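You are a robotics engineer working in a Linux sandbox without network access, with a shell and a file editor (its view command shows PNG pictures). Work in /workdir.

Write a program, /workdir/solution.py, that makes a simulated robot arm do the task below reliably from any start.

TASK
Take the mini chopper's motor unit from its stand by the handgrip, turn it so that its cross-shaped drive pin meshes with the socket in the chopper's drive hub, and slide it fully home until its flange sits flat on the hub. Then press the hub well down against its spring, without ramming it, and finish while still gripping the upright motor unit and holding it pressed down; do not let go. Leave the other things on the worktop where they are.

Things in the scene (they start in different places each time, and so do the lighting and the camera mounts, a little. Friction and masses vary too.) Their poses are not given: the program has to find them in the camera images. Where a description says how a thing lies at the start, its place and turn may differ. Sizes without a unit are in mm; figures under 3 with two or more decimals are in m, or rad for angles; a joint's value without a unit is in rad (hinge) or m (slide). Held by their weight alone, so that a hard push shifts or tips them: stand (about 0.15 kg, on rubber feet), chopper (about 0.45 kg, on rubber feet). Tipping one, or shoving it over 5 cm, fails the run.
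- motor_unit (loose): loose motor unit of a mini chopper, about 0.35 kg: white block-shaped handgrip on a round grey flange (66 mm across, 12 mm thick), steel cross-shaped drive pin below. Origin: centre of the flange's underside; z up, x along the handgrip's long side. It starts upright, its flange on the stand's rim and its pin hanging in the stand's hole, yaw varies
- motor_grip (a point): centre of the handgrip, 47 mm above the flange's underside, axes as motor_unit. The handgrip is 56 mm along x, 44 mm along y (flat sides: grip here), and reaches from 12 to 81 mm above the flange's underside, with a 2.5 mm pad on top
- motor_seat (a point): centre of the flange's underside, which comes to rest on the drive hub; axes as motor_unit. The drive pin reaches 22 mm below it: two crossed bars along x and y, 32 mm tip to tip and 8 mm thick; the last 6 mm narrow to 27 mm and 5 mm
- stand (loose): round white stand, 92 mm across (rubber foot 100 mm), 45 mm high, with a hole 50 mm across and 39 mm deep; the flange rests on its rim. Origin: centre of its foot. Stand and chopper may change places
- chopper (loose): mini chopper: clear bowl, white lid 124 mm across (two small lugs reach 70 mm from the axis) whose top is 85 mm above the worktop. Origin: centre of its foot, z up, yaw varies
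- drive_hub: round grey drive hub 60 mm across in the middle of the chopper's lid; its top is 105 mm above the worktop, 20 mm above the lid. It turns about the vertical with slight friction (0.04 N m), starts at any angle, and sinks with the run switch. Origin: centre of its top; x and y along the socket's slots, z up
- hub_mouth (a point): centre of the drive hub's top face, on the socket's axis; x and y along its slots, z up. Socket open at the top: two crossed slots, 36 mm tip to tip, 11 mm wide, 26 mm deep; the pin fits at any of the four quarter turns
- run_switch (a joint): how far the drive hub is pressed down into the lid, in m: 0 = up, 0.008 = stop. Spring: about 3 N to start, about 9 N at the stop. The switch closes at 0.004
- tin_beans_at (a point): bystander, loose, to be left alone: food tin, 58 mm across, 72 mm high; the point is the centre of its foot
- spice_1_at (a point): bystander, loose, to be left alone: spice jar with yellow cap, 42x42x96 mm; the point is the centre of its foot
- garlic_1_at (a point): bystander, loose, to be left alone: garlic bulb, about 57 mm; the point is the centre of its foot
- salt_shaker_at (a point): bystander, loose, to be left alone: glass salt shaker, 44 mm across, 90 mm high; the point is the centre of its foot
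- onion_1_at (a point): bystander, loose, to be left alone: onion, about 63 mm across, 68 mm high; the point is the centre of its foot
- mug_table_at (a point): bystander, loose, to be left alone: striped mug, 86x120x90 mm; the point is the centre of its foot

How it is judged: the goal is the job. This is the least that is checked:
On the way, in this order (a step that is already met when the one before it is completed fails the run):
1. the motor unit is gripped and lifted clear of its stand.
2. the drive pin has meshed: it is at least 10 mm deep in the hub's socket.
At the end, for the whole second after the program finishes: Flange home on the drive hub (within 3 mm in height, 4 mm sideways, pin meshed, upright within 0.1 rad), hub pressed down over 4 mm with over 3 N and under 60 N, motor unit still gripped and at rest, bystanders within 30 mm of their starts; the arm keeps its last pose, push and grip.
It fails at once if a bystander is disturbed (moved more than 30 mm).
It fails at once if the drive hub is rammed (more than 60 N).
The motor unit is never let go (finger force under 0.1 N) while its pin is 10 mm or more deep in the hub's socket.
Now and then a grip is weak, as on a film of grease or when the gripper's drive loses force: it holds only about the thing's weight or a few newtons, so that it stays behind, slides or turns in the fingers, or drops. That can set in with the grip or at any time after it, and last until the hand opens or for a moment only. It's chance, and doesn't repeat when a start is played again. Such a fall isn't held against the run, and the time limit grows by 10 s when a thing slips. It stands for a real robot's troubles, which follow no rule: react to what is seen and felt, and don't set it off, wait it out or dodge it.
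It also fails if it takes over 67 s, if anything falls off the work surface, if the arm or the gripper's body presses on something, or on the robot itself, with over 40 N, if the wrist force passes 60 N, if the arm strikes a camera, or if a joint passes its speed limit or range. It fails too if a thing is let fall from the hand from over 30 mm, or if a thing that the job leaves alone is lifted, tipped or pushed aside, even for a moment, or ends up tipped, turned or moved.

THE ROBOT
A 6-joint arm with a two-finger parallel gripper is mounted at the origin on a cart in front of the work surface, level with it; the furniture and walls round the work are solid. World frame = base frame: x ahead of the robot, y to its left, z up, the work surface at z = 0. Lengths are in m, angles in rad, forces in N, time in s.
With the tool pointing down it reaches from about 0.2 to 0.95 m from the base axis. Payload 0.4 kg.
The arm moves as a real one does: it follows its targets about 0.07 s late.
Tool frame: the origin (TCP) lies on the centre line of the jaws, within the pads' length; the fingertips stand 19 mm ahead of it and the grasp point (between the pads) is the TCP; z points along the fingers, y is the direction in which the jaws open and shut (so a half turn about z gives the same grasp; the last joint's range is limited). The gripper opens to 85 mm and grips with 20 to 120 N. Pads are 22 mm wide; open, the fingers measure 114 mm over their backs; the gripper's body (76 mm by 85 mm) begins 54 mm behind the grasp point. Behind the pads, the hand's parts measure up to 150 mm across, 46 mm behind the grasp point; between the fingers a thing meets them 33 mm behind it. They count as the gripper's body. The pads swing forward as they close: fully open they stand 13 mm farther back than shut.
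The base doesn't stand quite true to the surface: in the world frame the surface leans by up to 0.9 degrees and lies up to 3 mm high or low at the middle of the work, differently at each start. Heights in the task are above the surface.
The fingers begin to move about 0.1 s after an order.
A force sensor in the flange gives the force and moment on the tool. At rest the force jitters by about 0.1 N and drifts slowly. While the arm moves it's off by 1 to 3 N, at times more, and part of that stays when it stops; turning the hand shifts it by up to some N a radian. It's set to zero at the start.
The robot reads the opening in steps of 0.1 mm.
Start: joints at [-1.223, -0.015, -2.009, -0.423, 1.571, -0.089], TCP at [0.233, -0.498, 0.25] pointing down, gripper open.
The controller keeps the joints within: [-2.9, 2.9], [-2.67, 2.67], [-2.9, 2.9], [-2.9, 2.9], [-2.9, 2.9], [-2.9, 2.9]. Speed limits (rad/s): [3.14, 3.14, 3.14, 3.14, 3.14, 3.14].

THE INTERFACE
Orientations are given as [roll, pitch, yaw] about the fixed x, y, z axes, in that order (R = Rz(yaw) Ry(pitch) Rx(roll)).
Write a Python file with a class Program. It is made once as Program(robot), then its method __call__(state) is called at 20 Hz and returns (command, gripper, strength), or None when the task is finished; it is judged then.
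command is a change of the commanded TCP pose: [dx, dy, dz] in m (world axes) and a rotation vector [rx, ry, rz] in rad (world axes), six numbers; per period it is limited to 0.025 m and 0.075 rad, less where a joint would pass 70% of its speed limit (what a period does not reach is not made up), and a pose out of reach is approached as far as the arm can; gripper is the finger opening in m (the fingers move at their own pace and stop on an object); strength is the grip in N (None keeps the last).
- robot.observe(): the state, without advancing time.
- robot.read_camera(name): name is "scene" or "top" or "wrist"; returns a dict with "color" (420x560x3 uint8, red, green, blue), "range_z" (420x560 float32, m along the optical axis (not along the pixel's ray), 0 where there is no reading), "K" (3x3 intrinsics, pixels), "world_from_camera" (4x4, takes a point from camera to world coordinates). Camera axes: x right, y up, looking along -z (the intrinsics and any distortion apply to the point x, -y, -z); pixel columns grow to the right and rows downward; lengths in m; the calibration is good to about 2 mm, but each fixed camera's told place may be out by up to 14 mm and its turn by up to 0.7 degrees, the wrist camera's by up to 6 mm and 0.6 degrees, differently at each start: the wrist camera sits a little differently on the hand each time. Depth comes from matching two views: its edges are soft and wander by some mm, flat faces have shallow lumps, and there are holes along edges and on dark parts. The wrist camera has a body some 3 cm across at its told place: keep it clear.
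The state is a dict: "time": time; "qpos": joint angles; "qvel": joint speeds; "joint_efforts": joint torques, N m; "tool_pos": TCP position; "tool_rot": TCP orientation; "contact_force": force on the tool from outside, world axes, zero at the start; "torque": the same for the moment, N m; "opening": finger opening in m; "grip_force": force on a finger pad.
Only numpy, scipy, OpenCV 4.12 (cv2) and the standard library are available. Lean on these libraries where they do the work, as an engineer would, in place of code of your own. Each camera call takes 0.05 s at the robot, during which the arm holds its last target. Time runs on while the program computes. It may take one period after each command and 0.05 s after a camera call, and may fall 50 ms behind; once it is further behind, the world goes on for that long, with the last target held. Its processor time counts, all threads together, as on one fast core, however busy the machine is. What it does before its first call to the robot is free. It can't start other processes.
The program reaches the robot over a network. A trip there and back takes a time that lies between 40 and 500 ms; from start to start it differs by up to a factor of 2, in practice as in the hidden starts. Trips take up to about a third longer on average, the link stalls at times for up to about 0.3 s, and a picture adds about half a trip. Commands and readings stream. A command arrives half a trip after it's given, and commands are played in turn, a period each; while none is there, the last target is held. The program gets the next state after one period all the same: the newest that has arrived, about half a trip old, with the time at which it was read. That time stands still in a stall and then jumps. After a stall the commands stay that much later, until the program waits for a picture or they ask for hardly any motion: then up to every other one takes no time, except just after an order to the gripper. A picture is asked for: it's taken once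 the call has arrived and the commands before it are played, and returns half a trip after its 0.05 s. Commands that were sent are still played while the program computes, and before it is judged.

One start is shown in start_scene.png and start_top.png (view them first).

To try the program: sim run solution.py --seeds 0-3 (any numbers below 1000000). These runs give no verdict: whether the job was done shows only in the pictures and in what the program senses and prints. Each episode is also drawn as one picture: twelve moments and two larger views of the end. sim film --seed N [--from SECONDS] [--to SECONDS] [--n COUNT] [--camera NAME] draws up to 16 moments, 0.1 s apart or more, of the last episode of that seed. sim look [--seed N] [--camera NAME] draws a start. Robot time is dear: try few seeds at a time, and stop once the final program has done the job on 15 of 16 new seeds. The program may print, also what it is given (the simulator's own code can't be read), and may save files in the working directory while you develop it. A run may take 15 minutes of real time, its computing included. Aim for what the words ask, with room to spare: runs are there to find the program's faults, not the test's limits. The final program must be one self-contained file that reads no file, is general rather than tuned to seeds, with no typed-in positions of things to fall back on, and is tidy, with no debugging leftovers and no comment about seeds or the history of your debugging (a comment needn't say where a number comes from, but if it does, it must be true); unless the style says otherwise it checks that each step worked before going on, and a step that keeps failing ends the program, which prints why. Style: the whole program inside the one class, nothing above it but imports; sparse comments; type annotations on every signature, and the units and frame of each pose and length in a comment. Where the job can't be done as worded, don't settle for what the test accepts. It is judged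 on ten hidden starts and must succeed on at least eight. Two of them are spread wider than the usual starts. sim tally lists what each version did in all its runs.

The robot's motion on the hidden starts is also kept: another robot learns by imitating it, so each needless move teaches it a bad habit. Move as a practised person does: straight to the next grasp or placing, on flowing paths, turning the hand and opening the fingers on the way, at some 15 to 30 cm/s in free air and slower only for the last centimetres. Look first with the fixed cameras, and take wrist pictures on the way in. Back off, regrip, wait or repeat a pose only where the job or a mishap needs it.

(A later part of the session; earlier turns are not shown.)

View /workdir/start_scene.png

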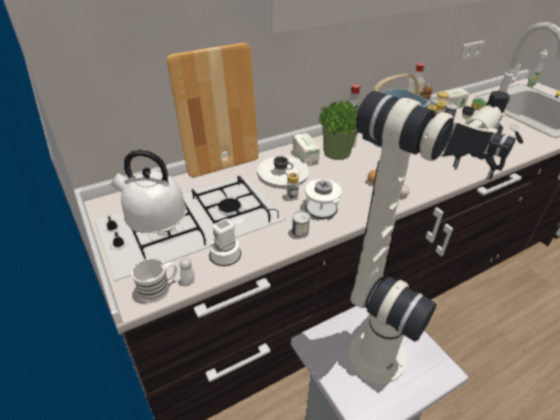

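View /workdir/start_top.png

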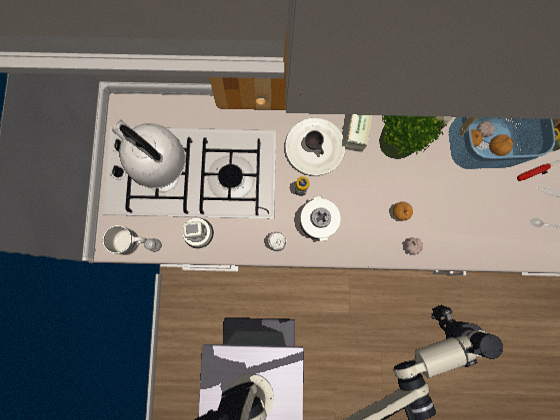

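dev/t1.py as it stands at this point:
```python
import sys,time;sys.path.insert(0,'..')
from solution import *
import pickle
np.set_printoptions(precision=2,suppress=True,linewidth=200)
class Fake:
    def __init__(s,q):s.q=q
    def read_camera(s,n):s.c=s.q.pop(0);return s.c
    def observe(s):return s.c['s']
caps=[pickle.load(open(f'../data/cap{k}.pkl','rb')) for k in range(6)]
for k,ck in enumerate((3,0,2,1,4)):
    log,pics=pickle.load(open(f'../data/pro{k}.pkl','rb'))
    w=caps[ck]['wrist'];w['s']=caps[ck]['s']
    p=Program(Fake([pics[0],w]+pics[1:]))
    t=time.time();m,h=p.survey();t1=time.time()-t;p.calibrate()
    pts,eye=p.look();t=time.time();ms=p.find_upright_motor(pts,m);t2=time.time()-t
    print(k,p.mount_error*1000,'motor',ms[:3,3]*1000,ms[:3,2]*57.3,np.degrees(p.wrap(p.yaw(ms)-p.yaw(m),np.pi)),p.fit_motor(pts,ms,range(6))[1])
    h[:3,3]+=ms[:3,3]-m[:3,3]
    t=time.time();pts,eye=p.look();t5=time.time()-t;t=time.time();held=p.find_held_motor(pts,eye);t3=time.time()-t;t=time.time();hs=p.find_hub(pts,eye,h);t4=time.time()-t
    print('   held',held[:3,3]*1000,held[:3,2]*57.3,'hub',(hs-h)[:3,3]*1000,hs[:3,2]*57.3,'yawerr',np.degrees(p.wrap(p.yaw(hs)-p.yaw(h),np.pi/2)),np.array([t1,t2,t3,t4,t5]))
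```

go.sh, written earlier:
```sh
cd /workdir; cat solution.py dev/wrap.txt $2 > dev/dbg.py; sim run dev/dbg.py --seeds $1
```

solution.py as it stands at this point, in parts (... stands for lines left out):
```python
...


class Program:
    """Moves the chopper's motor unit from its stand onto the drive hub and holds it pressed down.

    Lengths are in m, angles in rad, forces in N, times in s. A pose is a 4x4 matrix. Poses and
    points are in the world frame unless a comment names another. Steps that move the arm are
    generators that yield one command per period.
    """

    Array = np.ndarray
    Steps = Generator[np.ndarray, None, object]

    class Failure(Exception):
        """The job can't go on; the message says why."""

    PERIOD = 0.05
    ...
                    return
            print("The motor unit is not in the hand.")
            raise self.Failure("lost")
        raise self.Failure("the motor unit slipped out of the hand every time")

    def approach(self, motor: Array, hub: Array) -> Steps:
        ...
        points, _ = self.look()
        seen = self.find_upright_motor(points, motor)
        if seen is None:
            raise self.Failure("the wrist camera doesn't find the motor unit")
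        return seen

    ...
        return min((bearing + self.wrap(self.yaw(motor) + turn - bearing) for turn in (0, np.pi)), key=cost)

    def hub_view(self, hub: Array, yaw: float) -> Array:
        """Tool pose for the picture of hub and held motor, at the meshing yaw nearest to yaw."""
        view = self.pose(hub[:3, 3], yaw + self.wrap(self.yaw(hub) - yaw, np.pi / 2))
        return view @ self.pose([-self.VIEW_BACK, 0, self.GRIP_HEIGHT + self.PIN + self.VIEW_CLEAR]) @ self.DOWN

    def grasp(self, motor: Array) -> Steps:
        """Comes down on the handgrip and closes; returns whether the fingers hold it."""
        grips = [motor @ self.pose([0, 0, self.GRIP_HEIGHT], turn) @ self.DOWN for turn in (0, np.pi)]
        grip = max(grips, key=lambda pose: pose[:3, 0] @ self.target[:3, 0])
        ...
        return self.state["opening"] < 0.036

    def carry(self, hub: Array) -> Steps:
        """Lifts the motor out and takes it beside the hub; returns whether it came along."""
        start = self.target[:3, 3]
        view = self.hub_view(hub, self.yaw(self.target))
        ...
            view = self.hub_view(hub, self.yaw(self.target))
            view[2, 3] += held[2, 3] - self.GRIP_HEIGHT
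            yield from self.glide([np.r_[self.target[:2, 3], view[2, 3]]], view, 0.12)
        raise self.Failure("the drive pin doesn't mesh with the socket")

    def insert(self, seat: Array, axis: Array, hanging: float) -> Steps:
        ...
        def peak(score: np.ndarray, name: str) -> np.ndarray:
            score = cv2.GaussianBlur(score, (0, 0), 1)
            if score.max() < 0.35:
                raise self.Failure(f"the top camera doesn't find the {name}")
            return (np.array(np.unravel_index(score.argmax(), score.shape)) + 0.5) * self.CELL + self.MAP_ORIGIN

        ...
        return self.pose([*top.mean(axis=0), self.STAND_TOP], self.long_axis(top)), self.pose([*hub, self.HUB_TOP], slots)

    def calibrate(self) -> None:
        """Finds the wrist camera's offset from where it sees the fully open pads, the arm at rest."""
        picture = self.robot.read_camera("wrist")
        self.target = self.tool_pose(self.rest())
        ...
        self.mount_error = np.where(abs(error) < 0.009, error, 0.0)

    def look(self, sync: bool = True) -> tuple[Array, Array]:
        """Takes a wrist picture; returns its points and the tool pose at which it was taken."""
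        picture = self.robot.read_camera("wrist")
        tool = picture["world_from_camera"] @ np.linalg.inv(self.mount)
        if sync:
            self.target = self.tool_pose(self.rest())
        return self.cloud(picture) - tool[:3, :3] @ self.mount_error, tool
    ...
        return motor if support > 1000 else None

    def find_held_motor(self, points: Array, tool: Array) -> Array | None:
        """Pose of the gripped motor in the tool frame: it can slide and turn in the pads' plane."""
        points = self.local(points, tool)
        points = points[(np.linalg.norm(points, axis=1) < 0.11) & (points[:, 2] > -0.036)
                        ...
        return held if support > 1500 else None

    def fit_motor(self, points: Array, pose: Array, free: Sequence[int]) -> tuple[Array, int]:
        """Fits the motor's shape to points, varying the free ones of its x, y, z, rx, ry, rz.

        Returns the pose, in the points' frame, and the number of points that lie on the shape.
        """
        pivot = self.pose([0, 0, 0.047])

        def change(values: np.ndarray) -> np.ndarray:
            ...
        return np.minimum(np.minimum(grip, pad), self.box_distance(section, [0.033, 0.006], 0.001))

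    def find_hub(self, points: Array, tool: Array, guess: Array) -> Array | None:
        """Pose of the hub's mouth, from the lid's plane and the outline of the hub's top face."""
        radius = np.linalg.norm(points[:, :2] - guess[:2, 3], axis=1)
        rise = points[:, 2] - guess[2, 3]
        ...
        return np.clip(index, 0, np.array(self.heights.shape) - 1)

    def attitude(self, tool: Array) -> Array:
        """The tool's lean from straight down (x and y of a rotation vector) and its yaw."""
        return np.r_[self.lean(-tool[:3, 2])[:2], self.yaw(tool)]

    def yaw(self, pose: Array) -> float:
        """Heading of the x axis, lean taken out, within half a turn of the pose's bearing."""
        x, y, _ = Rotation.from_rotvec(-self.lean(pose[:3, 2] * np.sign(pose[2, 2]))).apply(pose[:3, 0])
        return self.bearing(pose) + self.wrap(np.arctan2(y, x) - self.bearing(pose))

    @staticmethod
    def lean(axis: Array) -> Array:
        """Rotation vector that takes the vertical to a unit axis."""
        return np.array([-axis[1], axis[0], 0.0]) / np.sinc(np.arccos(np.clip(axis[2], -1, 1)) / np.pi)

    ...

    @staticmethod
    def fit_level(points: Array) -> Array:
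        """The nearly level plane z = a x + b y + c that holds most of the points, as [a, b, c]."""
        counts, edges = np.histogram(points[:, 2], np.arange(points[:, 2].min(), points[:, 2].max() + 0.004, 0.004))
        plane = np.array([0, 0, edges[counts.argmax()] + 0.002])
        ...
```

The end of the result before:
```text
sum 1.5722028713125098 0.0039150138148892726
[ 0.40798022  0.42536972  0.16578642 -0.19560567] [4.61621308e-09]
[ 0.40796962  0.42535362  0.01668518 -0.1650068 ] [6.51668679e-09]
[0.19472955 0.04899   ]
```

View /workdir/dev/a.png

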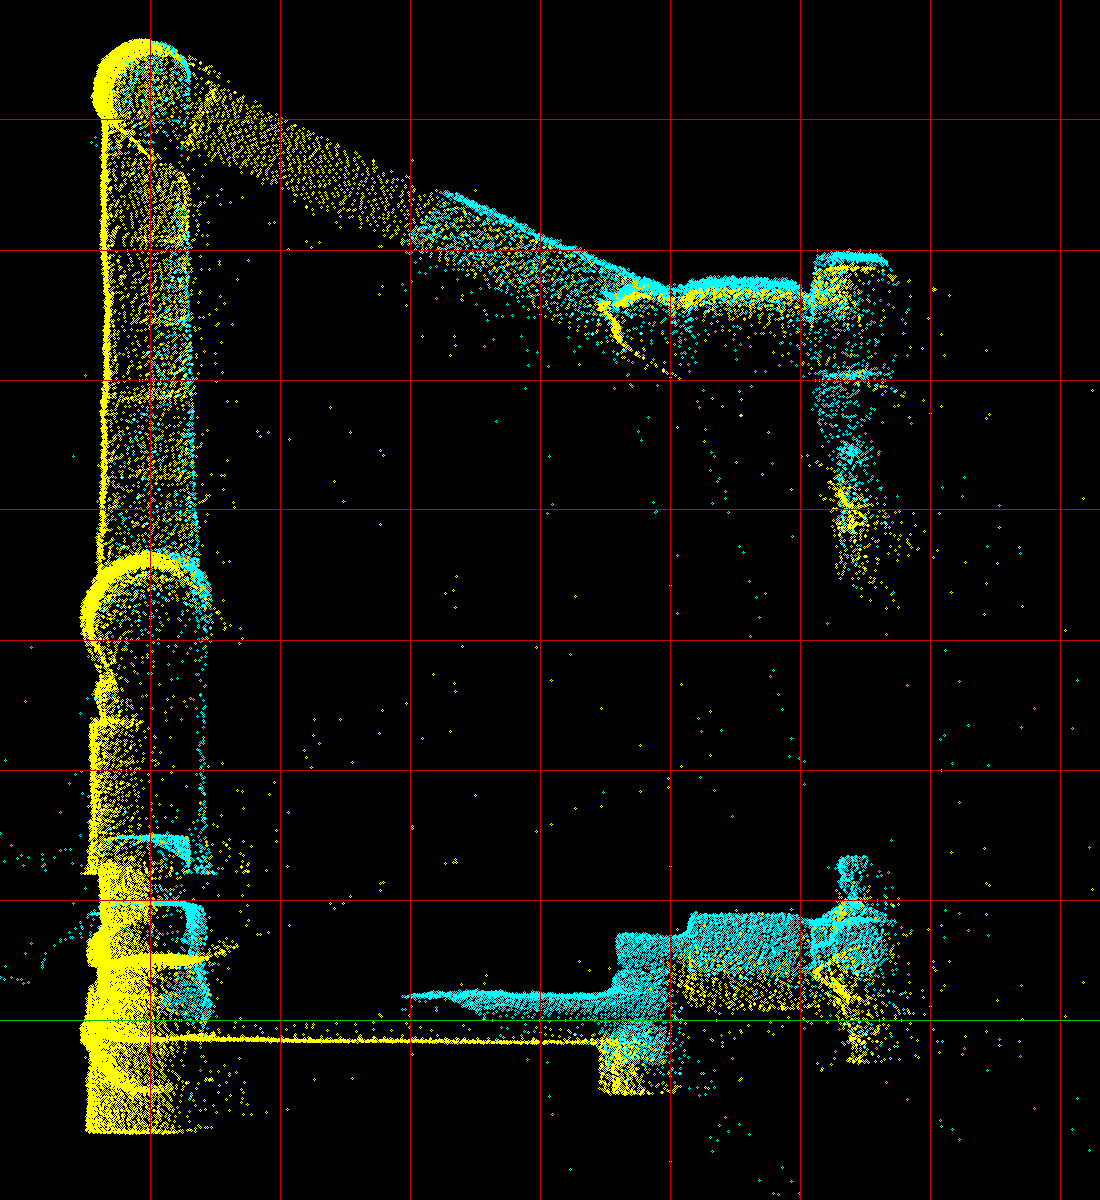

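```bash
cd /workdir; cat > solution.py <<'E'
from collections.abc import Callable, Generator, Sequence

import cv2
import numpy as np
from scipy.interpolate import BSpline
from scipy.optimize import least_squares
from scipy.spatial.transform import Rotation


class Program:
    """Moves the chopper's motor unit from its stand onto the drive hub and holds it pressed down.

    Lengths are in m, angles in rad, forces in N, times in s. A pose is a 4x4 matrix. Poses, points
    and lengths are in the world frame unless a comment names another. Steps that move the arm are
    generators that yield one command per period.
    """

    Array = np.ndarray
    Steps = Generator[np.ndarray, None, object]

    class Failure(Exception):
        """The job can't go on; the message says why."""

    PERIOD = 0.05  # s
    TRIES = 4
    UP = np.array([0.0, 0.0, 1.0])
    DOWN = np.diag([1.0, -1.0, -1.0, 1.0])  # pose of a tool that points down, at yaw 0
    MAX_TWIST = 2.55  # rad, tool yaw from the arm's bearing; keeps the last joint in range

    # m, motor frame: along z from the flange's underside
    MOTOR_TOP = 0.0835
    GRIP_HEIGHT = 0.054  # a deep grip: the palm is just clear of the motor's top
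    PIN = 0.022
    # m, above the worktop
    STAND_TOP = 0.045
    LID_TOP = 0.085
    HUB_TOP = 0.105

    STROKE = 0.008  # m, the hub's travel to its stop
    PRESS = 12.0  # N on the hub, a little over the spring's force at the stop
    STIFFNESS = 8000.0  # N/m, of the arm in z
    STRENGTH = 80.0  # N
    VIEW_BACK = 0.050  # m, hub ahead of the held motor along tool x, so that the camera sees both
    VIEW_CLEAR = 0.028  # m, pin tip above the hub for that picture
    CELL = 0.004  # m, side of a height map cell

    def __init__(self, robot: object) -> None:
        self.robot = robot
        self.state: dict = {}
        self.target = np.eye(4)  # commanded tool pose
        self.opening = 0.085  # m, commanded
        self.mount = np.eye(4)  # told pose of the wrist camera, tool frame
        self.mount_error = np.zeros(3)  # m, tool frame
        self.heights = np.full((250, 500), -0.1, np.float32)  # m above the worktop, motor left out
        self.corner = np.array([0.0, -1.0])  # m, world x and y of the height map's first cell
        self.script = self.job()

    def __call__(self, state: dict) -> tuple[np.ndarray, float, float] | None:
        self.state = state
        try:
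            return next(self.script), self.opening, self.STRENGTH
        except StopIteration:
            return None
        except self.Failure as reason:
            print(f"Giving up: {reason}.")
            return None

    # ---- The job ----

    def job(self) -> Steps:
        rough, hub = self.survey()
        self.calibrate()
        motor = yield from self.approach(rough, hub)
        if motor is None:
            raise self.Failure("the wrist camera doesn't find the motor unit")
        error = motor[:3, 3] - rough[:3, 3]  # m, the top camera's, common to all that it saw
        hub = self.shifted(hub, error)
        self.corner += error[:2]
        stand = motor[:3, 3].copy()  # m, centre of the stand's rim
        for attempt in range(self.TRIES):
            if attempt:
                print("The motor unit has slipped out of the hand; fetching it.")
                motor = yield from self.recover(stand, hub)
            if (yield from self.grasp(motor)) and (yield from self.carry(hub)) and (yield from self.install(hub)):
                return
        raise self.Failure("the motor unit slipped out of the hand every time")

    def approach(self, motor: Array, hub: Array) -> Steps:
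        """Brings the open hand over the upright motor; returns its pose as seen there, or None."""
        def effort(yaw: float) -> float:
            view = self.hub_view(hub, yaw)
            turning = abs(yaw - self.yaw(self.target)) + abs(self.yaw(view) - yaw)
            path = np.linalg.norm(view[:2, 3] - motor[:2, 3])
            return turning + 25 * path + 100 * (abs(yaw - bearing) > self.MAX_TWIST)

        bearing = self.bearing(motor)
        yaw = min((bearing + self.wrap(self.yaw(motor) + turn - bearing) for turn in (0, np.pi)), key=effort)
        view = self.pose(motor[:3, 3] + (self.MOTOR_TOP + 0.06) * self.UP, yaw) @ self.DOWN
        self.opening = 0.072
        yield from self.glide([np.r_[view[:2, 3], max(self.target[2, 3], view[2, 3])]], view, 0.28)
        points, _ = self.look()
        return self.find_upright_motor(points, motor)

    def hub_view(self, hub: Array, yaw: float) -> Array:
        """Tool pose for the picture of hub and held motor, at the meshing yaw nearest to yaw."""
        meshing = self.yaw(hub) + np.arange(-4, 5) * np.pi / 2
        meshing = meshing[abs(meshing - self.bearing(hub)) < self.MAX_TWIST]
        view = self.pose(hub[:3, 3], meshing[abs(meshing - yaw).argmin()])
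        return view @ self.pose([-self.VIEW_BACK, 0, self.GRIP_HEIGHT + self.PIN + self.VIEW_CLEAR]) @ self.DOWN

    def top_grip(self, motor: Array) -> Array:
        """Tool pose that grips the flat sides from the motor's top with the least turning."""
        grips = [motor @ self.pose([0, 0, self.GRIP_HEIGHT], turn) @ self.DOWN for turn in (0, np.pi)]
        return min(grips, key=lambda grip: abs(self.yaw(grip) - self.yaw(self.target))
                   + 100 * (self.twist(grip) > self.MAX_TWIST + 0.2))

    def grasp(self, motor: Array) -> Steps:
        """Comes down on the handgrip and closes; returns whether the fingers hold it."""
        grip = self.top_grip(motor)
        yield from self.glide([grip[:3, 3] - 0.065 * grip[:3, 2]], grip, 0.17)
        return (yield from self.close())

    def carry(self, hub: Array) -> Steps:
        """Lifts the motor out and takes it beside the hub; returns whether it came along."""
        start = self.target[:3, 3]
        view = self.hub_view(hub, self.yaw(self.target))
        level = max(view[2, 3], self.tallest_between(start, view[:3, 3]) + 0.03 + self.PIN + self.GRIP_HEIGHT)
        corners = [start + 0.03 * self.UP, np.r_[start[:2], level], np.r_[view[:2, 3], level]]
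        return (yield from self.glide(corners, view, 0.25, abort=self.empty))

    def install(self, hub: Array) -> Steps:
        """Meshes the pin and presses the hub, checking by eye and by force after each move.

        Updates hub in place. Returns False if the motor leaves the hand.
        """
        hub_in_view, jams, hanging = True, 0, 0.0
        for _ in range(20):
            points, tool = self.look(resync=hub_in_view)
            held = self.find_held_motor(points, tool)
            if self.empty():
                return False
            if held is None:
                continue
            if hub_in_view:
                seen = self.find_hub(points, tool, hub)
                if seen is None:
                    continue
                hub[:] = seen
                hanging, hub_in_view = self.refresh()["contact_force"][2], False
            felt = self.refresh()["contact_force"][2] - hanging
            flange = self.local((tool @ held)[:3, 3], hub)  # m, hub frame
            height, aside = flange[2], np.linalg.norm(flange[:2])
            down = height < -0.8 * self.STROKE and aside < 0.004
            if down and 0.7 * self.PRESS < felt < 1.8 * self.PRESS:
                print(f"Done: flange home, hub pressed {-1000 * height:.1f} mm with {felt:.0f} N.")
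                return True

            blocked = felt > (4.0 if height > 0.008 else 1.8 * self.PRESS) and not down
            if blocked or aside > 0.004 and height < self.PIN + 0.003:
                jams += 1
                if jams == self.TRIES:
                    raise self.Failure("the drive pin doesn't mesh with the socket")
                print("The pin didn't go in; looking again.")
                view = self.shifted(self.hub_view(hub, self.yaw(tool)), (held[2, 3] - self.GRIP_HEIGHT) * self.UP)
                yield from self.glide([np.r_[self.target[:2, 3], view[2, 3]]] * 2, view, 0.12)
                hub_in_view = True
            elif height > 0.004:
                seats = [hub @ self.pose([0, 0, 0], turn * np.pi / 2) @ np.linalg.inv(held) for turn in range(4)]
                seat = max(seats, key=lambda pose: pose[:3, 0] @ tool[:3, 0])
                yield from self.insert(seat, hub[:3, 2], hanging)
            else:
                step = (self.PRESS - felt) / self.STIFFNESS + (0.0 if down else height + self.STROKE)
                yield from self.glide([], self.shifted(self.target, -np.clip(step, -0.002, 0.004) * hub[:3, 2]), 0.02)
        raise self.Failure("the motor unit is never seen home on the pressed hub")

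    def insert(self, seat: Array, axis: Array, hanging: float) -> Steps:
        """Slides the pin along the hub's axis and on through the stroke; stops at a jam or a slip.

        seat is the tool pose with the flange on the unpressed hub; heights (m) are measured from it
        along axis. hanging is the upward force reading with the motor in free air.
        """
        firm = 0.7 * self.state["grip_force"]

        def slipping() -> bool:
            return self.empty() or self.state["grip_force"] < firm

        cruise = speed = 0.022
        offset = self.target[:3, 3] - seat[:3, 3]
        height = offset @ axis
        if np.linalg.norm(offset - height * axis) > 0.004 or height > self.PIN + 0.012:
            over = self.PIN + self.VIEW_CLEAR
            corners = [self.target[:3, 3] + max(0.0, over - height) * axis, seat[:3, 3] + over * axis]
            height = self.PIN + 0.009
            if not (yield from self.glide(corners, self.shifted(seat, height * axis), 0.12, cruise, slipping)):
                return
        sink = self.STROKE + self.PRESS / self.STIFFNESS
        floor = -sink
        for _ in range(120):
            felt = self.state["contact_force"][2] - hanging
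            actual = (self.state["tool_pos"] - seat[:3, 3]) @ axis
            if slipping() or felt > 5.0 and 0.0 < actual < self.PIN + 0.01 or height - floor < 2e-4:
                return
            # Readings come late: get no further ahead of them than the hub can give way.
            limit = max(floor, min(actual, self.PIN + 0.003) - sink)
            speed = np.clip(8.0 * (height - limit), 0.0, min(cruise, speed + 0.006))
            height -= speed * self.PERIOD
            yield self.command(self.shifted(seat, height * axis))

    # ---- Fetching a dropped motor ----

    def recover(self, stand: Array, hub: Array) -> Steps:
        """Finds the motor, stands it up if need be, and returns its pose with the hand above it."""
        for _ in range(self.TRIES):
            motor, points = yield from self.search()
            ground = self.ground_around(motor, points)
            if motor[2, 2] > np.cos(0.5) and self.clearance(self.top_grip(motor), ground) > 0:
                return motor
            self.find_stand(points, stand)
            grip, place = self.plan_stand_up(motor, stand, ground)
            if (yield from self.stand_up(grip, place)):
                motor = yield from self.approach(place @ np.linalg.inv(grip) @ motor, hub)
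                if motor is not None:
                    return motor
        raise self.Failure("the dropped motor unit can't be stood up")

    def search(self) -> Steps:
        """Looks down where the motor was lost; returns its pose and the picture's points."""
        spot = self.state["tool_pos"][:2]
        for _ in range(self.TRIES):
            view = self.pose([*spot, 0.26], self.yaw(self.target)) @ self.pose([-0.04, 0, 0]) @ self.DOWN
            self.opening = 0.085
            yield from self.glide([np.r_[self.target[:2, 3], view[2, 3]]], view, 0.2)
            points, _ = self.look(crisp=True)
            points = points[(points[:, 2] > -0.03) & (points[:, 2] < 0.225)]
            for blob in self.newcomers(points):
                motor = self.find_loose_motor(blob, points)
                if motor is not None:
                    return motor, points
            blobs = self.newcomers(self.shifted_top_view())
            if blobs:
                spot = blobs[0][:, :2].mean(axis=0)
        raise self.Failure("the dropped motor unit is nowhere to be seen")

    def plan_stand_up(self, motor: Array, stand: Array, ground: dict) -> tuple[Array, Array]:
        """Tool poses to grip the lying motor aslant and to set it upright on the stand."""
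        options = []
        for turn in np.arange(4) * np.pi / 2:
            for slant in np.radians(np.arange(-70, 71, 10)):
                hold = self.pose([0, 0, self.GRIP_HEIGHT], turn)  # tool pose, motor frame
                hold[:3, :3] = hold[:3, :3] @ Rotation.from_rotvec([0, slant, 0]).as_matrix()
                hold = hold @ self.pose([0, 0, 0.007]) @ self.DOWN
                grip = motor @ hold
                lean = np.arccos(np.clip(-grip[2, 2], -1, 1))
                if lean < 1.15 and self.twist(grip) < self.MAX_TWIST - 0.25:
                    room = self.clearance(grip, ground)
                    turning = abs(self.yaw(grip) - self.yaw(self.target))
                    if room > 0:
                        options.append((max(lean, abs(slant)) + 0.08 * turning - 40 * min(room, 0.01), hold))
        for _, hold in sorted(options, key=lambda option: option[0]):
            grip = motor @ hold
            places = [self.pose(stand, yaw) @ hold for yaw in np.arange(16) * np.pi / 8]
            places = [place for place in places
                      if self.twist(place) < self.MAX_TWIST - 0.25 and self.clearance(place, ground) > 0.008]
            if places:
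                return grip, min(places, key=lambda place: np.linalg.norm(self.attitude(place) - self.attitude(grip)))
        raise self.Failure("the dropped motor unit lies where the hand can't grip it without touching something")

    def stand_up(self, grip: Array, place: Array) -> Steps:
        """Takes the motor at tool pose grip and leaves it at place; returns whether it got there."""
        def raised(pose: np.ndarray, back: float = 0.0) -> np.ndarray:
            moved = self.shifted(pose, -back * pose[:3, 2])
            moved[2, 3] = max(0.22, moved[2, 3])
            return moved

        yield from self.glide([], raised(grip, 0.06), 0.25)
        yield from self.glide([grip[:3, 3] - 0.06 * grip[:3, 2]] * 2, grip, 0.17)
        if not ((yield from self.close())
                and (yield from self.glide([], raised(grip), 0.2, abort=self.empty))
                and (yield from self.glide([], raised(place), 0.2, abort=self.empty))
                and (yield from self.glide([], self.shifted(place, 0.03 * self.UP), 0.15, abort=self.empty))):
            return False
        yield from self.wait(lambda: abs(self.state["tool_pos"][2] - self.target[2, 3]) < 0.004)
        hanging = self.state["contact_force"][2]
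        yield from self.glide([], self.shifted(place, 0.001 * self.UP), 0.02,
                              abort=lambda: self.state["contact_force"][2] - hanging > 6.0)
        self.opening = 0.085
        yield from self.wait(lambda: self.state["opening"] > 0.075)
        yield from self.glide([self.target[:3, 3] - 0.06 * place[:3, 2]] * 2, raised(place, 0.06), 0.17)
        return True

    def ground_around(self, motor: Array, points: Array) -> dict:
        """For each probe radius, a map of the highest z within it, the motor itself left out."""
        worktop = self.fit_level(points[points[:, 2] < 0.03][::5])
        rows, columns = np.indices(self.heights.shape)
        ground = self.heights + (np.dstack([rows, columns]) * self.CELL + self.corner) @ worktop[:2] + worktop[2]
        others = points[self.motor_distance(self.local(points, motor)) > 0.006]
        cells = tuple(self.cell(others).T)
        ground[cells] = -0.1
        np.maximum.at(ground, cells, others[:, 2])
        ground = cv2.medianBlur(ground.astype(np.float32), 3)
        return {radius: cv2.dilate(ground, self.disc(radius)) for radius in (0.008, 0.02, 0.04)}

    def clearance(self, tool: Array, ground: dict) -> float:
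        """Least height of open hand, camera and wrist over the ground, at tool and on the way in."""
        sides = np.array([[1, 1, 1], [1, -1, 1], [-1, 1, 1], [-1, -1, 1]])
        probes = {  # radius: centres, m, tool frame
            0.008: np.vstack([sides * [0.005, 0.049, z] for z in (0.004, -0.01, -0.025)]),
            0.02: np.vstack([sides * [0.005, 0.055, -0.046], sides * [0.02, 0.025, -0.072], self.mount[:3, 3]]),
            0.04: np.array([[0, 0, z] for z in (-0.11, -0.15, -0.195, -0.22)]),
        }
        probes = {radius: centres @ tool[:3, :3].T + tool[:3, 3] for radius, centres in probes.items()}
        wrist = probes[0.04][2]
        bearing = np.arctan2(wrist[1], wrist[0]) - 0.049 / np.hypot(wrist[0], wrist[1])
        across = np.array([-np.sin(bearing), np.cos(bearing), 0])  # axis of the fourth joint
        link = np.cross(across, tool[:3, 2])
        link *= 0.165 / np.linalg.norm(link)
        if np.linalg.norm(wrist + link - 0.212 * self.UP) > 0.8:
            return -np.inf
        probes[0.04] = np.vstack([probes[0.04], wrist + np.outer([1 / 3, 2 / 3, 1], link), wrist + link - 0.07 * across])
        room = np.inf
        for radius, centres in probes.items():
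            swept = np.vstack([centres - back * tool[:3, 2] for back in np.linspace(0, 0.06, 5)])
            room = min(room, (swept[:, 2] - radius - ground[radius][tuple(self.cell(swept).T)]).min())
        return room

    # ---- Motion ----

    def command(self, pose: Array) -> Array:
        turn = Rotation.from_matrix(pose[:3, :3] @ self.target[:3, :3].T).as_rotvec()
        change = np.r_[pose[:3, 3] - self.target[:3, 3], turn]
        self.target = pose
        return change

    def glide(self, corners: Sequence[Array], goal: Array, speed: float, end_speed: float = 0.0,
              abort: Callable[[], bool] = lambda: False) -> Steps:
        """One smooth move to goal that rounds the corner points; returns False if it was aborted."""
        knots = [self.target[:3, 3]]
        for point in [*corners, goal[:3, 3]]:
            leg = point - knots[-1]
            length = np.linalg.norm(leg)
            if length > 0.25:
                knots += [knots[-1] + leg * 0.1 / length, point - leg * 0.1 / length]
            knots.append(point)
        degree = min(2, len(knots) - 1)
        spacing = np.r_[[0] * degree, np.linspace(0, 1, len(knots) - degree + 1), [1] * degree]
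        path = BSpline(spacing, np.array(knots), degree)(np.linspace(0, 1, 300))
        along = np.r_[0, np.cumsum(np.linalg.norm(np.diff(path, axis=0), axis=1))]

        first, last = self.attitude(self.target), self.attitude(goal)
        ramp = 0.25 + speed  # s
        duration = max(along[-1] / speed, np.linalg.norm(last - first) / 1.1) + ramp
        count = int(np.ceil(duration / self.PERIOD))
        times = (np.arange(count) + 0.5) * duration / count
        rise, fall = self.ease(times / ramp), self.ease((duration - times) / ramp)
        pace = rise * (fall + (1 - fall) * end_speed / speed)
        distances = np.r_[0, np.cumsum(pace) / pace.sum()] * along[-1]
        turns = np.r_[0, np.cumsum(rise * fall) / (rise * fall).sum()]

        progress, rate, braking = 0.0, 1.0, False  # in periods of the planned move
        while progress < count:
            braking = braking or abort()
            rate -= 0.25 * braking
            if rate <= 0:
                break
            progress += rate
            distance, turn = (np.interp(progress, np.arange(count + 1), plan) for plan in (distances, turns))
            *lean, yaw = first + (last - first) * turn
            pose = self.pose([np.interp(distance, along, axis) for axis in path.T], yaw) @ self.DOWN
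            pose[:3, :3] = Rotation.from_rotvec([*lean, 0]).as_matrix() @ pose[:3, :3]
            yield self.command(pose)
        return not braking

    def wait(self, done: Callable[[], bool]) -> Steps:
        """Holds still until done, for three seconds at most."""
        for _ in range(60):
            yield np.zeros(6)
            if done():
                return

    def close(self) -> Steps:
        self.opening = 0.0
        yield from self.wait(lambda: self.empty() or self.state["grip_force"] > 0.5 and self.state["opening"] < 0.058)
        return not self.empty()

    def empty(self) -> bool:
        return self.state["opening"] < 0.036

    def refresh(self) -> dict:
        self.state = self.robot.observe()
        return self.state

    # ---- Seeing ----

    def top_view(self) -> Array:
        """The top camera's points within reach over the worktop, with z measured from it."""
        points = self.cloud(self.robot.read_camera("top"))
        reach = np.hypot(points[:, 0], points[:, 1])
        points = points[(points[:, 0] > 0.3) & (reach < 1.0) & (points[:, 2] > -0.05) & (points[:, 2] < 0.4)]
        points[:, 2] = self.above(points, self.fit_level(points[points[:, 2] < 0.05][::5]))
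        return points

    def shifted_top_view(self) -> Array:
        return self.top_view() + [*(self.corner - [0.0, -1.0]), 0]

    def survey(self) -> tuple[Array, Array]:
        """Maps the worktop from above; returns rough poses of the motor and the hub's mouth."""
        points = self.top_view()
        np.maximum.at(self.heights, tuple(self.cell(points).T), points[:, 2])
        radii = np.hypot(*np.mgrid[-22:23, -22:23]) * self.CELL

        def share(inner: float, outer: float, low: float, high: float) -> np.ndarray:
            """How much of a ring round each cell lies within a band of heights."""
            ring = ((radii >= inner) & (radii <= outer)).astype(np.float32)
            band = ((self.heights > low) & (self.heights < high)).astype(np.float32)
            return cv2.filter2D(band, -1, ring / ring.sum())

        def peak(score: np.ndarray, name: str) -> np.ndarray:
            score = cv2.GaussianBlur(score, (0, 0), 1)
            if score.max() < 0.35:
                raise self.Failure(f"the top camera doesn't find the {name}")
            return (np.array(np.unravel_index(score.argmax(), score.shape)) + 0.5) * self.CELL + self.corner

        motor = peak(share(0, 0.022, 0.113, 0.142) * (1 - share(0.044, 0.056, 0.085, 1)), "motor unit")
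        hub = peak(share(0.036, 0.056, 0.073, 0.097) * share(0.016, 0.027, 0.093, 0.118)
                   * (1 - share(0.072, 0.084, 0.06, 1)), "chopper")
        from_motor = np.linalg.norm(points[:, :2] - motor, axis=1)
        top = points[(from_motor < 0.045) & (points[:, 2] > 0.113), :2]
        np.minimum.at(self.heights, tuple(self.cell(points[from_motor < 0.055]).T), self.STAND_TOP)

        hub = points[(np.linalg.norm(points[:, :2] - hub, axis=1) < 0.04) & (points[:, 2] > 0.096), :2].mean(axis=0)
        offset = (points[:, :2] - hub) @ [1, 1j]
        socket = (abs(offset) > 0.006) & (abs(offset) < 0.02)
        dips = points[socket, 2].mean() - points[socket, 2]
        slots = np.angle(dips @ np.exp(4j * np.angle(offset[socket]))) / 4
        return self.pose([*top.mean(axis=0), self.STAND_TOP], self.long_axis(top)), self.pose([*hub, self.HUB_TOP], slots)

    def calibrate(self) -> None:
        """Finds the wrist camera's offset from where it sees the fully open pads, the arm at rest."""
        picture = self.robot.read_camera("wrist")
        self.target = self.tool_pose(self.refresh())
        self.mount = np.linalg.inv(self.target) @ picture["world_from_camera"]
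        points = self.local(self.cloud(picture), self.target)  # m, tool frame
        x, y, z = points[(abs(points[:, 0]) < 0.022) & (abs(abs(points[:, 1]) - 0.045) < 0.015)
                         & (abs(points[:, 2] + 0.022) < 0.022)].T
        pad = abs(z + 0.015) < 0.009
        inner = pad & (x < np.percentile(x[pad], 85) - 0.004)
        left, right = np.median(y[inner & (y > 0)]), np.median(y[inner & (y < 0)])
        behind = abs(y - (left + right) / 2) - (left - right) / 2
        side = np.median(x[pad & (behind > 0.0015) & (behind < 0.005)])
        heel = np.median(z[(abs(behind - 0.0025) < 0.0015) & (abs(x - side + 0.0075) < 0.0045) & (z < -0.022)])
        # An open pad's side is at x = 0.011 and its rear end at z = -0.0315.
        error = np.array([side - 0.011, (left + right) / 2, heel + 0.0315])
        self.mount_error = np.where(abs(error) < 0.009, error, 0.0)

    def look(self, resync: bool = True, crisp: bool = False) -> tuple[Array, Array]:
        """Takes a wrist picture; returns its points and the tool pose at which it was taken.

        resync takes the arm's pose, in free air, as the commanded one; crisp leaves out depth edges.
        """
        picture = self.robot.read_camera("wrist")
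        tool = picture["world_from_camera"] @ np.linalg.inv(self.mount)
        depth = picture["range_z"]
        if crisp:
            window = np.ones((5, 5))
            span = cv2.dilate(depth, window) - cv2.erode(np.where(depth > 0, depth, np.inf), window)
            picture = {**picture, "range_z": np.where(span < 0.015, depth, 0)}
        points = self.cloud(picture) - tool[:3, :3] @ self.mount_error
        self.refresh()
        if resync:
            self.target = self.tool_pose(self.state)
        return points, tool

    def find_upright_motor(self, points: Array, guess: Array) -> Array | None:
        near = points[np.linalg.norm(points[:, :2] - guess[:2, 3], axis=1) < 0.075]
        top = near[abs(near[:, 2] - guess[2, 3] - self.MOTOR_TOP) < 0.016]
        if len(top) < 300:
            return None
        centre = np.median(top, axis=0)
        top = top[(np.linalg.norm(top - centre, axis=1) < 0.04) & (top[:, 2] > centre[2] - 0.005)]
        start = self.pose([*top[:, :2].mean(axis=0), centre[2] - self.MOTOR_TOP + 0.001], self.long_axis(top[:, :2]))
        motor, support = self.fit_motor(near, start)
        return motor if support > 1500 else None

    def find_held_motor(self, points: Array, tool: Array) -> Array | None:
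        """Pose of the gripped motor in the tool frame: it can slide and turn in the pads' plane."""
        points = self.local(points, tool)  # m, tool frame
        points = points[(np.linalg.norm(points, axis=1) < 0.11) & (points[:, 2] > -0.036)
                        & ((abs(points[:, 1]) < 0.021) | (points[:, 2] > 0.022))]
        top = points[(abs(points[:, 0]) < 0.012) & (abs(points[:, 1]) < 0.012), 2]
        if len(top) < 100:
            return None
        start = self.pose([0, 0, np.median(top) + self.MOTOR_TOP]) @ self.DOWN
        held, support = self.fit_motor(points, start, free=(0, 2, 4))
        return held if support > 2500 else None

    def newcomers(self, points: Array) -> list[Array]:
        """Groups of points, largest first, that stand where the survey saw nothing so high."""
        rise = self.above(points, self.fit_level(points[points[:, 2] < 0.03][::5]))
        before = cv2.dilate(cv2.medianBlur(self.heights, 3), self.disc(0.012))[tuple(self.cell(points).T)]
        points = points[(rise > np.maximum(before, 0) + 0.012) & (rise < 0.21) & (before > -0.05)]
        cells = tuple(self.cell(points).T)
        mask = np.zeros(self.heights.shape, np.uint8)
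        mask[cells] = 1
        mask = cv2.morphologyEx(cv2.morphologyEx(mask, cv2.MORPH_CLOSE, self.disc(0.008)), cv2.MORPH_OPEN, self.disc(0.008))
        _, labels, stats, _ = cv2.connectedComponentsWithStats(mask)
        areas = stats[1:, cv2.CC_STAT_AREA]
        return [points[labels[cells] == index + 1] for index in np.argsort(-areas)[:3] if areas[index] > 50]

    def find_loose_motor(self, blob: Array, points: Array) -> Array | None:
        """Pose of the motor, lying or upright, if that is what blob (a part of points) shows."""
        centre, top = blob.mean(axis=0), np.percentile(blob[:, 2], 95)
        angles = [(roll, np.pi / 2, yaw) for roll in (0, np.pi / 2) for yaw in np.arange(8) * np.pi / 4]
        angles += [(0, 0, yaw) for yaw in np.arange(4) * np.pi / 4]
        fits = []
        for roll, tilt, yaw in angles:
            start = self.pose([*centre[:2], top - (0.028 if tilt else 0.043)])
            start[:3, :3] = Rotation.from_euler("zyz", [roll, tilt, yaw]).as_matrix()
            fits.append(self.fit_motor(blob, start @ self.pose([0, 0, -0.04]), gates=(0.03,), count=150))
        near = points[np.linalg.norm(points - centre, axis=1) < 0.1]
        near = near[near[:, 2] > np.percentile(near[:, 2], 20) + 0.006]
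        best = sorted(fits, key=lambda fit: -fit[1])[:4]
        motor, _ = max((self.fit_motor(near, pose, gates=(0.008, 0.003)) for pose, _ in best), key=lambda fit: fit[1])
        return motor if np.mean(abs(self.motor_distance(self.local(blob, motor))) < 0.003) > 0.75 else None

    def find_stand(self, points: Array, stand: Array) -> None:
        """Moves stand, the centre of the rim, to where it is now, if the whole rim is in sight."""
        rim = points[(np.linalg.norm(points[:, :2] - stand[:2], axis=1) < 0.08) & (abs(points[:, 2] - stand[2]) < 0.004)]
        if len(rim) > 200:
            rim = rim[np.linalg.norm(rim[:, :2] - np.median(rim[:, :2], axis=0), axis=1) < 0.055]
            centre, sides, _ = cv2.minAreaRect(rim[:, :2].astype(np.float32))
            if 0.08 < min(sides) and max(sides) < 0.095:
                stand[:2] = centre

    def fit_motor(self, points: Array, pose: Array, free: Sequence[int] = range(6),
                  gates: Sequence[float] = (0.012, 0.003), count: int = 700) -> tuple[Array, int]:
        """Fits the motor's shape to points, varying the free ones of its x, y, z, rx, ry, rz.

        Each pass uses up to count points within its gate (m) of the shape. Returns the pose, in the
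        points' frame, and the number of points that lie on the shape.
        """
        pivot = self.pose([0, 0, 0.047])  # motor frame

        def change(values: np.ndarray) -> np.ndarray:
            six = np.zeros(6)
            six[list(free)] = values / 1000  # from mm; turns as arcs at 1/30 m from the pivot
            step = self.pose(six[:3])
            step[:3, :3] = Rotation.from_rotvec(30 * six[3:]).as_matrix()
            return pivot @ step @ np.linalg.inv(pivot)

        for gate in gates:
            near = self.local(points, pose)
            near = near[abs(self.motor_distance(near)) < gate]
            if len(near) < 30:
                return pose, 0
            near = near[::len(near) // count + 1]
            fit = least_squares(lambda values: 1000 * self.motor_distance(self.local(near, change(values))),
                                np.zeros(len(free)), loss="cauchy", f_scale=200 * gate, max_nfev=12, xtol=1e-3)
            pose = pose @ change(fit.x)
        return pose, int((abs(self.motor_distance(self.local(points, pose))) < 0.0015).sum())

    def motor_distance(self, points: Array) -> Array:
        """Signed distance of points (m, motor frame) from handgrip, top pad, flange and pin."""
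        radial = np.c_[np.hypot(points[:, 0], points[:, 1]), points[:, 2]]
        folded = np.c_[np.sort(abs(points[:, :2]), axis=1), points[:, 2]]
        return np.minimum.reduce([
            self.box_distance(points - [0, 0, 0.043], [0.028, 0.022, 0.038], 0.009),
            self.box_distance(points - [0, 0, 0.0795], [0.0175, 0.013, 0.004], 0.001),
            self.box_distance(radial - [0, 0.006], [0.033, 0.006], 0.001),
            self.box_distance(folded + [0, 0, 0.011], [0.004, 0.016, 0.011], 0.001),
        ])

    def find_hub(self, points: Array, tool: Array, guess: Array) -> Array | None:
        """Pose of the hub's mouth, from the lid's plane and the outline of the hub's top face."""
        radius = np.linalg.norm(points[:, :2] - guess[:2, 3], axis=1)
        rise = points[:, 2] - guess[2, 3]
        lid = points[(radius > 0.035) & (radius < 0.06) & (abs(rise + 0.02) < 0.018)]
        if len(lid) < 300:
            return None
        plane = self.fit_level(lid)
        points = points[(radius < 0.075) & (rise > -0.06)]
        rise = self.above(points, plane)
        face = abs(rise - (self.HUB_TOP - self.LID_TOP)) < 0.003
        if face.sum() < 300:
            return None
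        plane[2] += np.median(rise[face])
        rise = self.above(points, plane)

        # Where each ray crosses the plane of the top face, and whether it ends there or goes deeper.
        eye = (tool @ self.mount)[:3, 3] - tool[:3, :3] @ self.mount_error
        altitude = self.above(eye[None], plane)
        crossing = (eye + (points - eye) * (altitude / (altitude - rise))[:, None])[:, :2]
        centre = points[face, :2].mean(axis=0)
        keep = (rise < 0.003) & (np.linalg.norm(crossing - centre, axis=1) < 0.04)
        crossing, solid = crossing[keep] @ [1, 1j], np.clip(1.5 + rise[keep] / 0.006, 0, 1)

        def misfit(values: np.ndarray) -> np.ndarray:
            x, y, yaw, swell = values
            turned = (crossing - (x + 1j * y)) * np.exp(-1j * yaw)  # m, hub frame
            folded = np.sort(abs(np.c_[turned.real, turned.imag]), axis=1)
            inside = np.minimum(0.03 - abs(turned), (folded - [0.0055, 0.018]).max(axis=1))
            return 0.5 + 0.5 * np.tanh((inside + swell) / 0.001) - solid

        start = min(([*centre, yaw, 0.0] for yaw in np.arange(9) * np.pi / 18), key=lambda v: (misfit(v) ** 2).sum())
        fit = least_squares(misfit, start, x_scale=[0.001, 0.001, 0.05, 0.001], max_nfev=20, ftol=1e-4)
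        if np.mean(abs(fit.fun) > 0.5) > 0.06:
            return None
        hub = self.pose([*fit.x[:2], plane @ [*fit.x[:2], 1]], fit.x[2])
        hub[:3, :3] = Rotation.from_rotvec([plane[1], -plane[0], 0]).as_matrix() @ hub[:3, :3]
        return hub

    def tallest_between(self, start: Array, end: Array) -> float:
        """Height of the tallest thing in the motor's way from one point to another."""
        lane = np.zeros(self.heights.shape, np.uint8)
        first, last = (self.cell(point)[::-1].tolist() for point in (start, end))
        cv2.line(lane, first, last, 1, int(0.11 / self.CELL))
        return float(cv2.medianBlur(self.heights, 3)[lane > 0].max())

    # ---- Geometry ----

    def cell(self, points: Array) -> Array:
        index = ((points[..., :2] - self.corner) / self.CELL).astype(int)
        return np.clip(index, 0, np.array(self.heights.shape) - 1)

    def disc(self, radius: float) -> Array:
        return cv2.getStructuringElement(cv2.MORPH_ELLIPSE, (2 * round(radius / self.CELL) + 1,) * 2)

    def attitude(self, tool: Array) -> Array:
        """The tool's lean from straight down (x and y of a rotation vector) and its yaw."""
        return np.r_[self.lean(-tool[:3, 2])[:2], self.yaw(tool)]

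    def yaw(self, pose: Array) -> float:
        """Heading of the x axis, lean taken out, within half a turn of the pose's bearing."""
        x, y, _ = Rotation.from_rotvec(-self.lean(pose[:3, 2] * np.sign(pose[2, 2]))).apply(pose[:3, 0])
        return self.bearing(pose) + self.wrap(np.arctan2(y, x) - self.bearing(pose))

    def twist(self, tool: Array) -> float:
        return abs(self.yaw(tool) - self.bearing(tool))

    @staticmethod
    def lean(axis: Array) -> Array:
        """Rotation vector that takes the vertical to a unit axis."""
        return np.array([-axis[1], axis[0], 0.0]) / np.sinc(np.arccos(np.clip(axis[2], -1, 1)) / np.pi)

    @staticmethod
    def cloud(picture: dict) -> Array:
        rows, columns = np.nonzero(picture["range_z"])
        depth, k, camera = picture["range_z"][rows, columns], picture["K"], picture["world_from_camera"]
        rays = np.c_[(columns - k[0, 2]) / k[0, 0], (k[1, 2] - rows) / k[1, 1], -np.ones(len(rows))]
        return rays * depth[:, None] @ camera[:3, :3].T + camera[:3, 3]

    @staticmethod
    def fit_level(points: Array) -> Array:
        """The nearly level plane z = a x + b y + c that holds most of the points, as [a, b, c]."""
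        counts, edges = np.histogram(points[:, 2], np.arange(points[:, 2].min(), points[:, 2].max() + 0.004, 0.004))
        plane = np.array([0, 0, edges[counts.argmax()] + 0.002])
        basis = np.c_[points[:, :2], np.ones(len(points))]
        for gate in (0.012, 0.008, 0.005, 0.003, 0.002):
            close = abs(basis @ plane - points[:, 2]) < gate
            plane = np.linalg.lstsq(basis[close], points[close, 2], rcond=None)[0]
        return plane

    @staticmethod
    def above(points: Array, plane: Array) -> Array:
        return points[:, 2] - points[:, :2] @ plane[:2] - plane[2]

    @staticmethod
    def long_axis(points: Array) -> float:
        x, y = np.linalg.eigh(np.cov(points.T))[1][:, 1]
        return float(np.arctan2(y, x))

    @staticmethod
    def box_distance(points: Array, half: Sequence[float], rounding: float) -> Array:
        excess = abs(points) - half + rounding
        return np.linalg.norm(np.maximum(excess, 0), axis=1) + np.minimum(excess.max(axis=1), 0) - rounding

    @staticmethod
    def pose(position: Sequence[float], yaw: float = 0.0) -> Array:
        pose = np.eye(4)
        pose[:2, :2] = [[np.cos(yaw), -np.sin(yaw)], [np.sin(yaw), np.cos(yaw)]]
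        pose[:3, 3] = position
        return pose

    @staticmethod
    def tool_pose(state: dict) -> Array:
        pose = np.eye(4)
        pose[:3, :3] = Rotation.from_euler("xyz", state["tool_rot"]).as_matrix()
        pose[:3, 3] = state["tool_pos"]
        return pose

    @staticmethod
    def shifted(pose: Array, offset: Array) -> Array:
        moved = pose.copy()
        moved[:3, 3] += offset
        return moved

    @staticmethod
    def local(points: Array, frame: Array) -> Array:
        return (points - frame[:3, 3]) @ frame[:3, :3]

    @staticmethod
    def bearing(pose: Array) -> float:
        return float(np.arctan2(pose[1, 3], pose[0, 3]))

    @staticmethod
    def wrap(angle: float, period: float = 2 * np.pi) -> float:
        return (angle + period / 2) % period - period / 2

    @staticmethod
    def ease(share: Array) -> Array:
        share = np.clip(share, 0, 1)
        return share * share * (3 - 2 * share)
E
cd dev; cat > drop.txt <<'E'

_P = Program
class Program(_P):
    dropped = False
    def carry(s, hub):
        start = s.target[:2,3].copy(); far = np.linalg.norm(hub[:2,3]-start)*np.random.default_rng().uniform(.1,.7)
        g = super().carry(hub)
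        while True:
            try: c = next(g)
            except StopIteration as e: return e.value
            if not s.dropped and np.linalg.norm(s.target[:2,3]-start) > far:
                s.dropped = True; s.opening = .055
                yield c
                for _ in range(5): yield next(g)
                s.opening = 0
                continue
            yield c
    def find_loose_motor(s,b,p):
        m=super().find_loose_motor(b,p); print('blob',len(b),np.round(b.mean(0),3), None if m is None else (np.round(m[:3],2).tolist(), np.mean(abs(s.motor_distance(s.local(b,m)))<.003))); return m
    def plan_stand_up(s,m,st,g):
        a,b=super().plan_stand_up(m,st,g); print('plan',np.round(np.degrees(s.attitude(a))),np.round(np.degrees(s.attitude(b))),s.clearance(a,g),s.clearance(b,g),st); return a,b
E
python3 t1.py | tail -4; bash go.sh 10-12 dev/drop.txt
```

```text
3 [-3.2   0.98 -2.3 ] motor [496.98  80.03  47.51] [-0.01 -1.68 57.28] 4.754294998869957 5775
   held [-3.16  0.   62.86] [  1.18   0.   -57.29] hub [ 1.13 -2.43 -2.82] [ 0.03 -1.18 57.29] yawerr -2.7096226308767264 [0.89 0.49 0.17 0.1  0.07]
4 [ 1.09 -0.97  4.2 ] motor [ 475.77 -328.71   48.41] [ 0.84  0.1  57.29] 0.9664018737814306 5623
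   held [-4.92  0.   55.45] [  0.97   0.   -57.29] hub [-9.8   3.28 -1.21] [ 0.82 -0.25 57.29] yawerr -1.2149697833870223 [0.38 0.51 0.18 0.18 0.07]
seed 10: ran (12.82 s, 0.8 s of it while the program computed)
  peaks (forces smoothed over 0.04 s; joint_speed as a share of its limit): {'wrist_N': 5.19, 'joint_speed': 0.23}
  printed:
    t=9.5 held None grip 0.0
    The motor unit has slipped out of the hand; fetching it.
    blob 2499 [ 0.442 -0.29   0.051] ([[0.92, -0.06, -0.4, 0.45], [-0.4, -0.14, -0.91, -0.25], [-0.01, 0.99, -0.16, 0.04]], np.float64(0.9935974389755903))
    Giving up: the dropped motor unit lies where the hand can't grip it without touching something.
    /workdir/data/r21774109.pkl
seed 11: ran (13.14 s, 1.04 s of it while the program computed)
  peaks (forces smoothed over 0.04 s; joint_speed as a share of its limit): {'wrist_N': 4.56, 'joint_speed': 0.23}
  printed:
    The motor unit has slipped out of the hand; fetching it.
    blob 2095 [ 0.465 -0.058  0.049] ([[1.0, -0.01, -0.04, 0.47], [-0.04, -0.14, -0.99, -0.03], [0.0, 0.99, -0.14, 0.03]], np.float64(0.9871121718377088))
    Giving up: the dropped motor unit lies where the hand can't grip it without touching something.
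    /workdir/data/r21774092.pkl
seed 12: ran (11.98 s, 0.87 s of it while the program computed)
  peaks (forces smoothed over 0.04 s; joint_speed as a share of its limit): {'wrist_N': 6.34, 'joint_speed': 0.4}
  printed:
    The motor unit has slipped out of the hand; fetching it.
    blob 4683 [ 0.641 -0.246  0.049] ([[0.63, 0.11, 0.77, 0.62], [0.78, -0.09, -0.62, -0.23], [-0.0, 0.99, -0.14, 0.03]], np.float64(0.9976510783685671))
    Giving up: the dropped motor unit lies where the hand can't grip it without touching something.
    /workdir/data/r21773412.pkl
seed 10 drawn, picture: /workdir/pics/film_18_10.png
seed 11 drawn, picture: /workdir/pics/film_18_11.png
seed 12 drawn, picture: /workdir/pics/film_18_12.png
3 run
```

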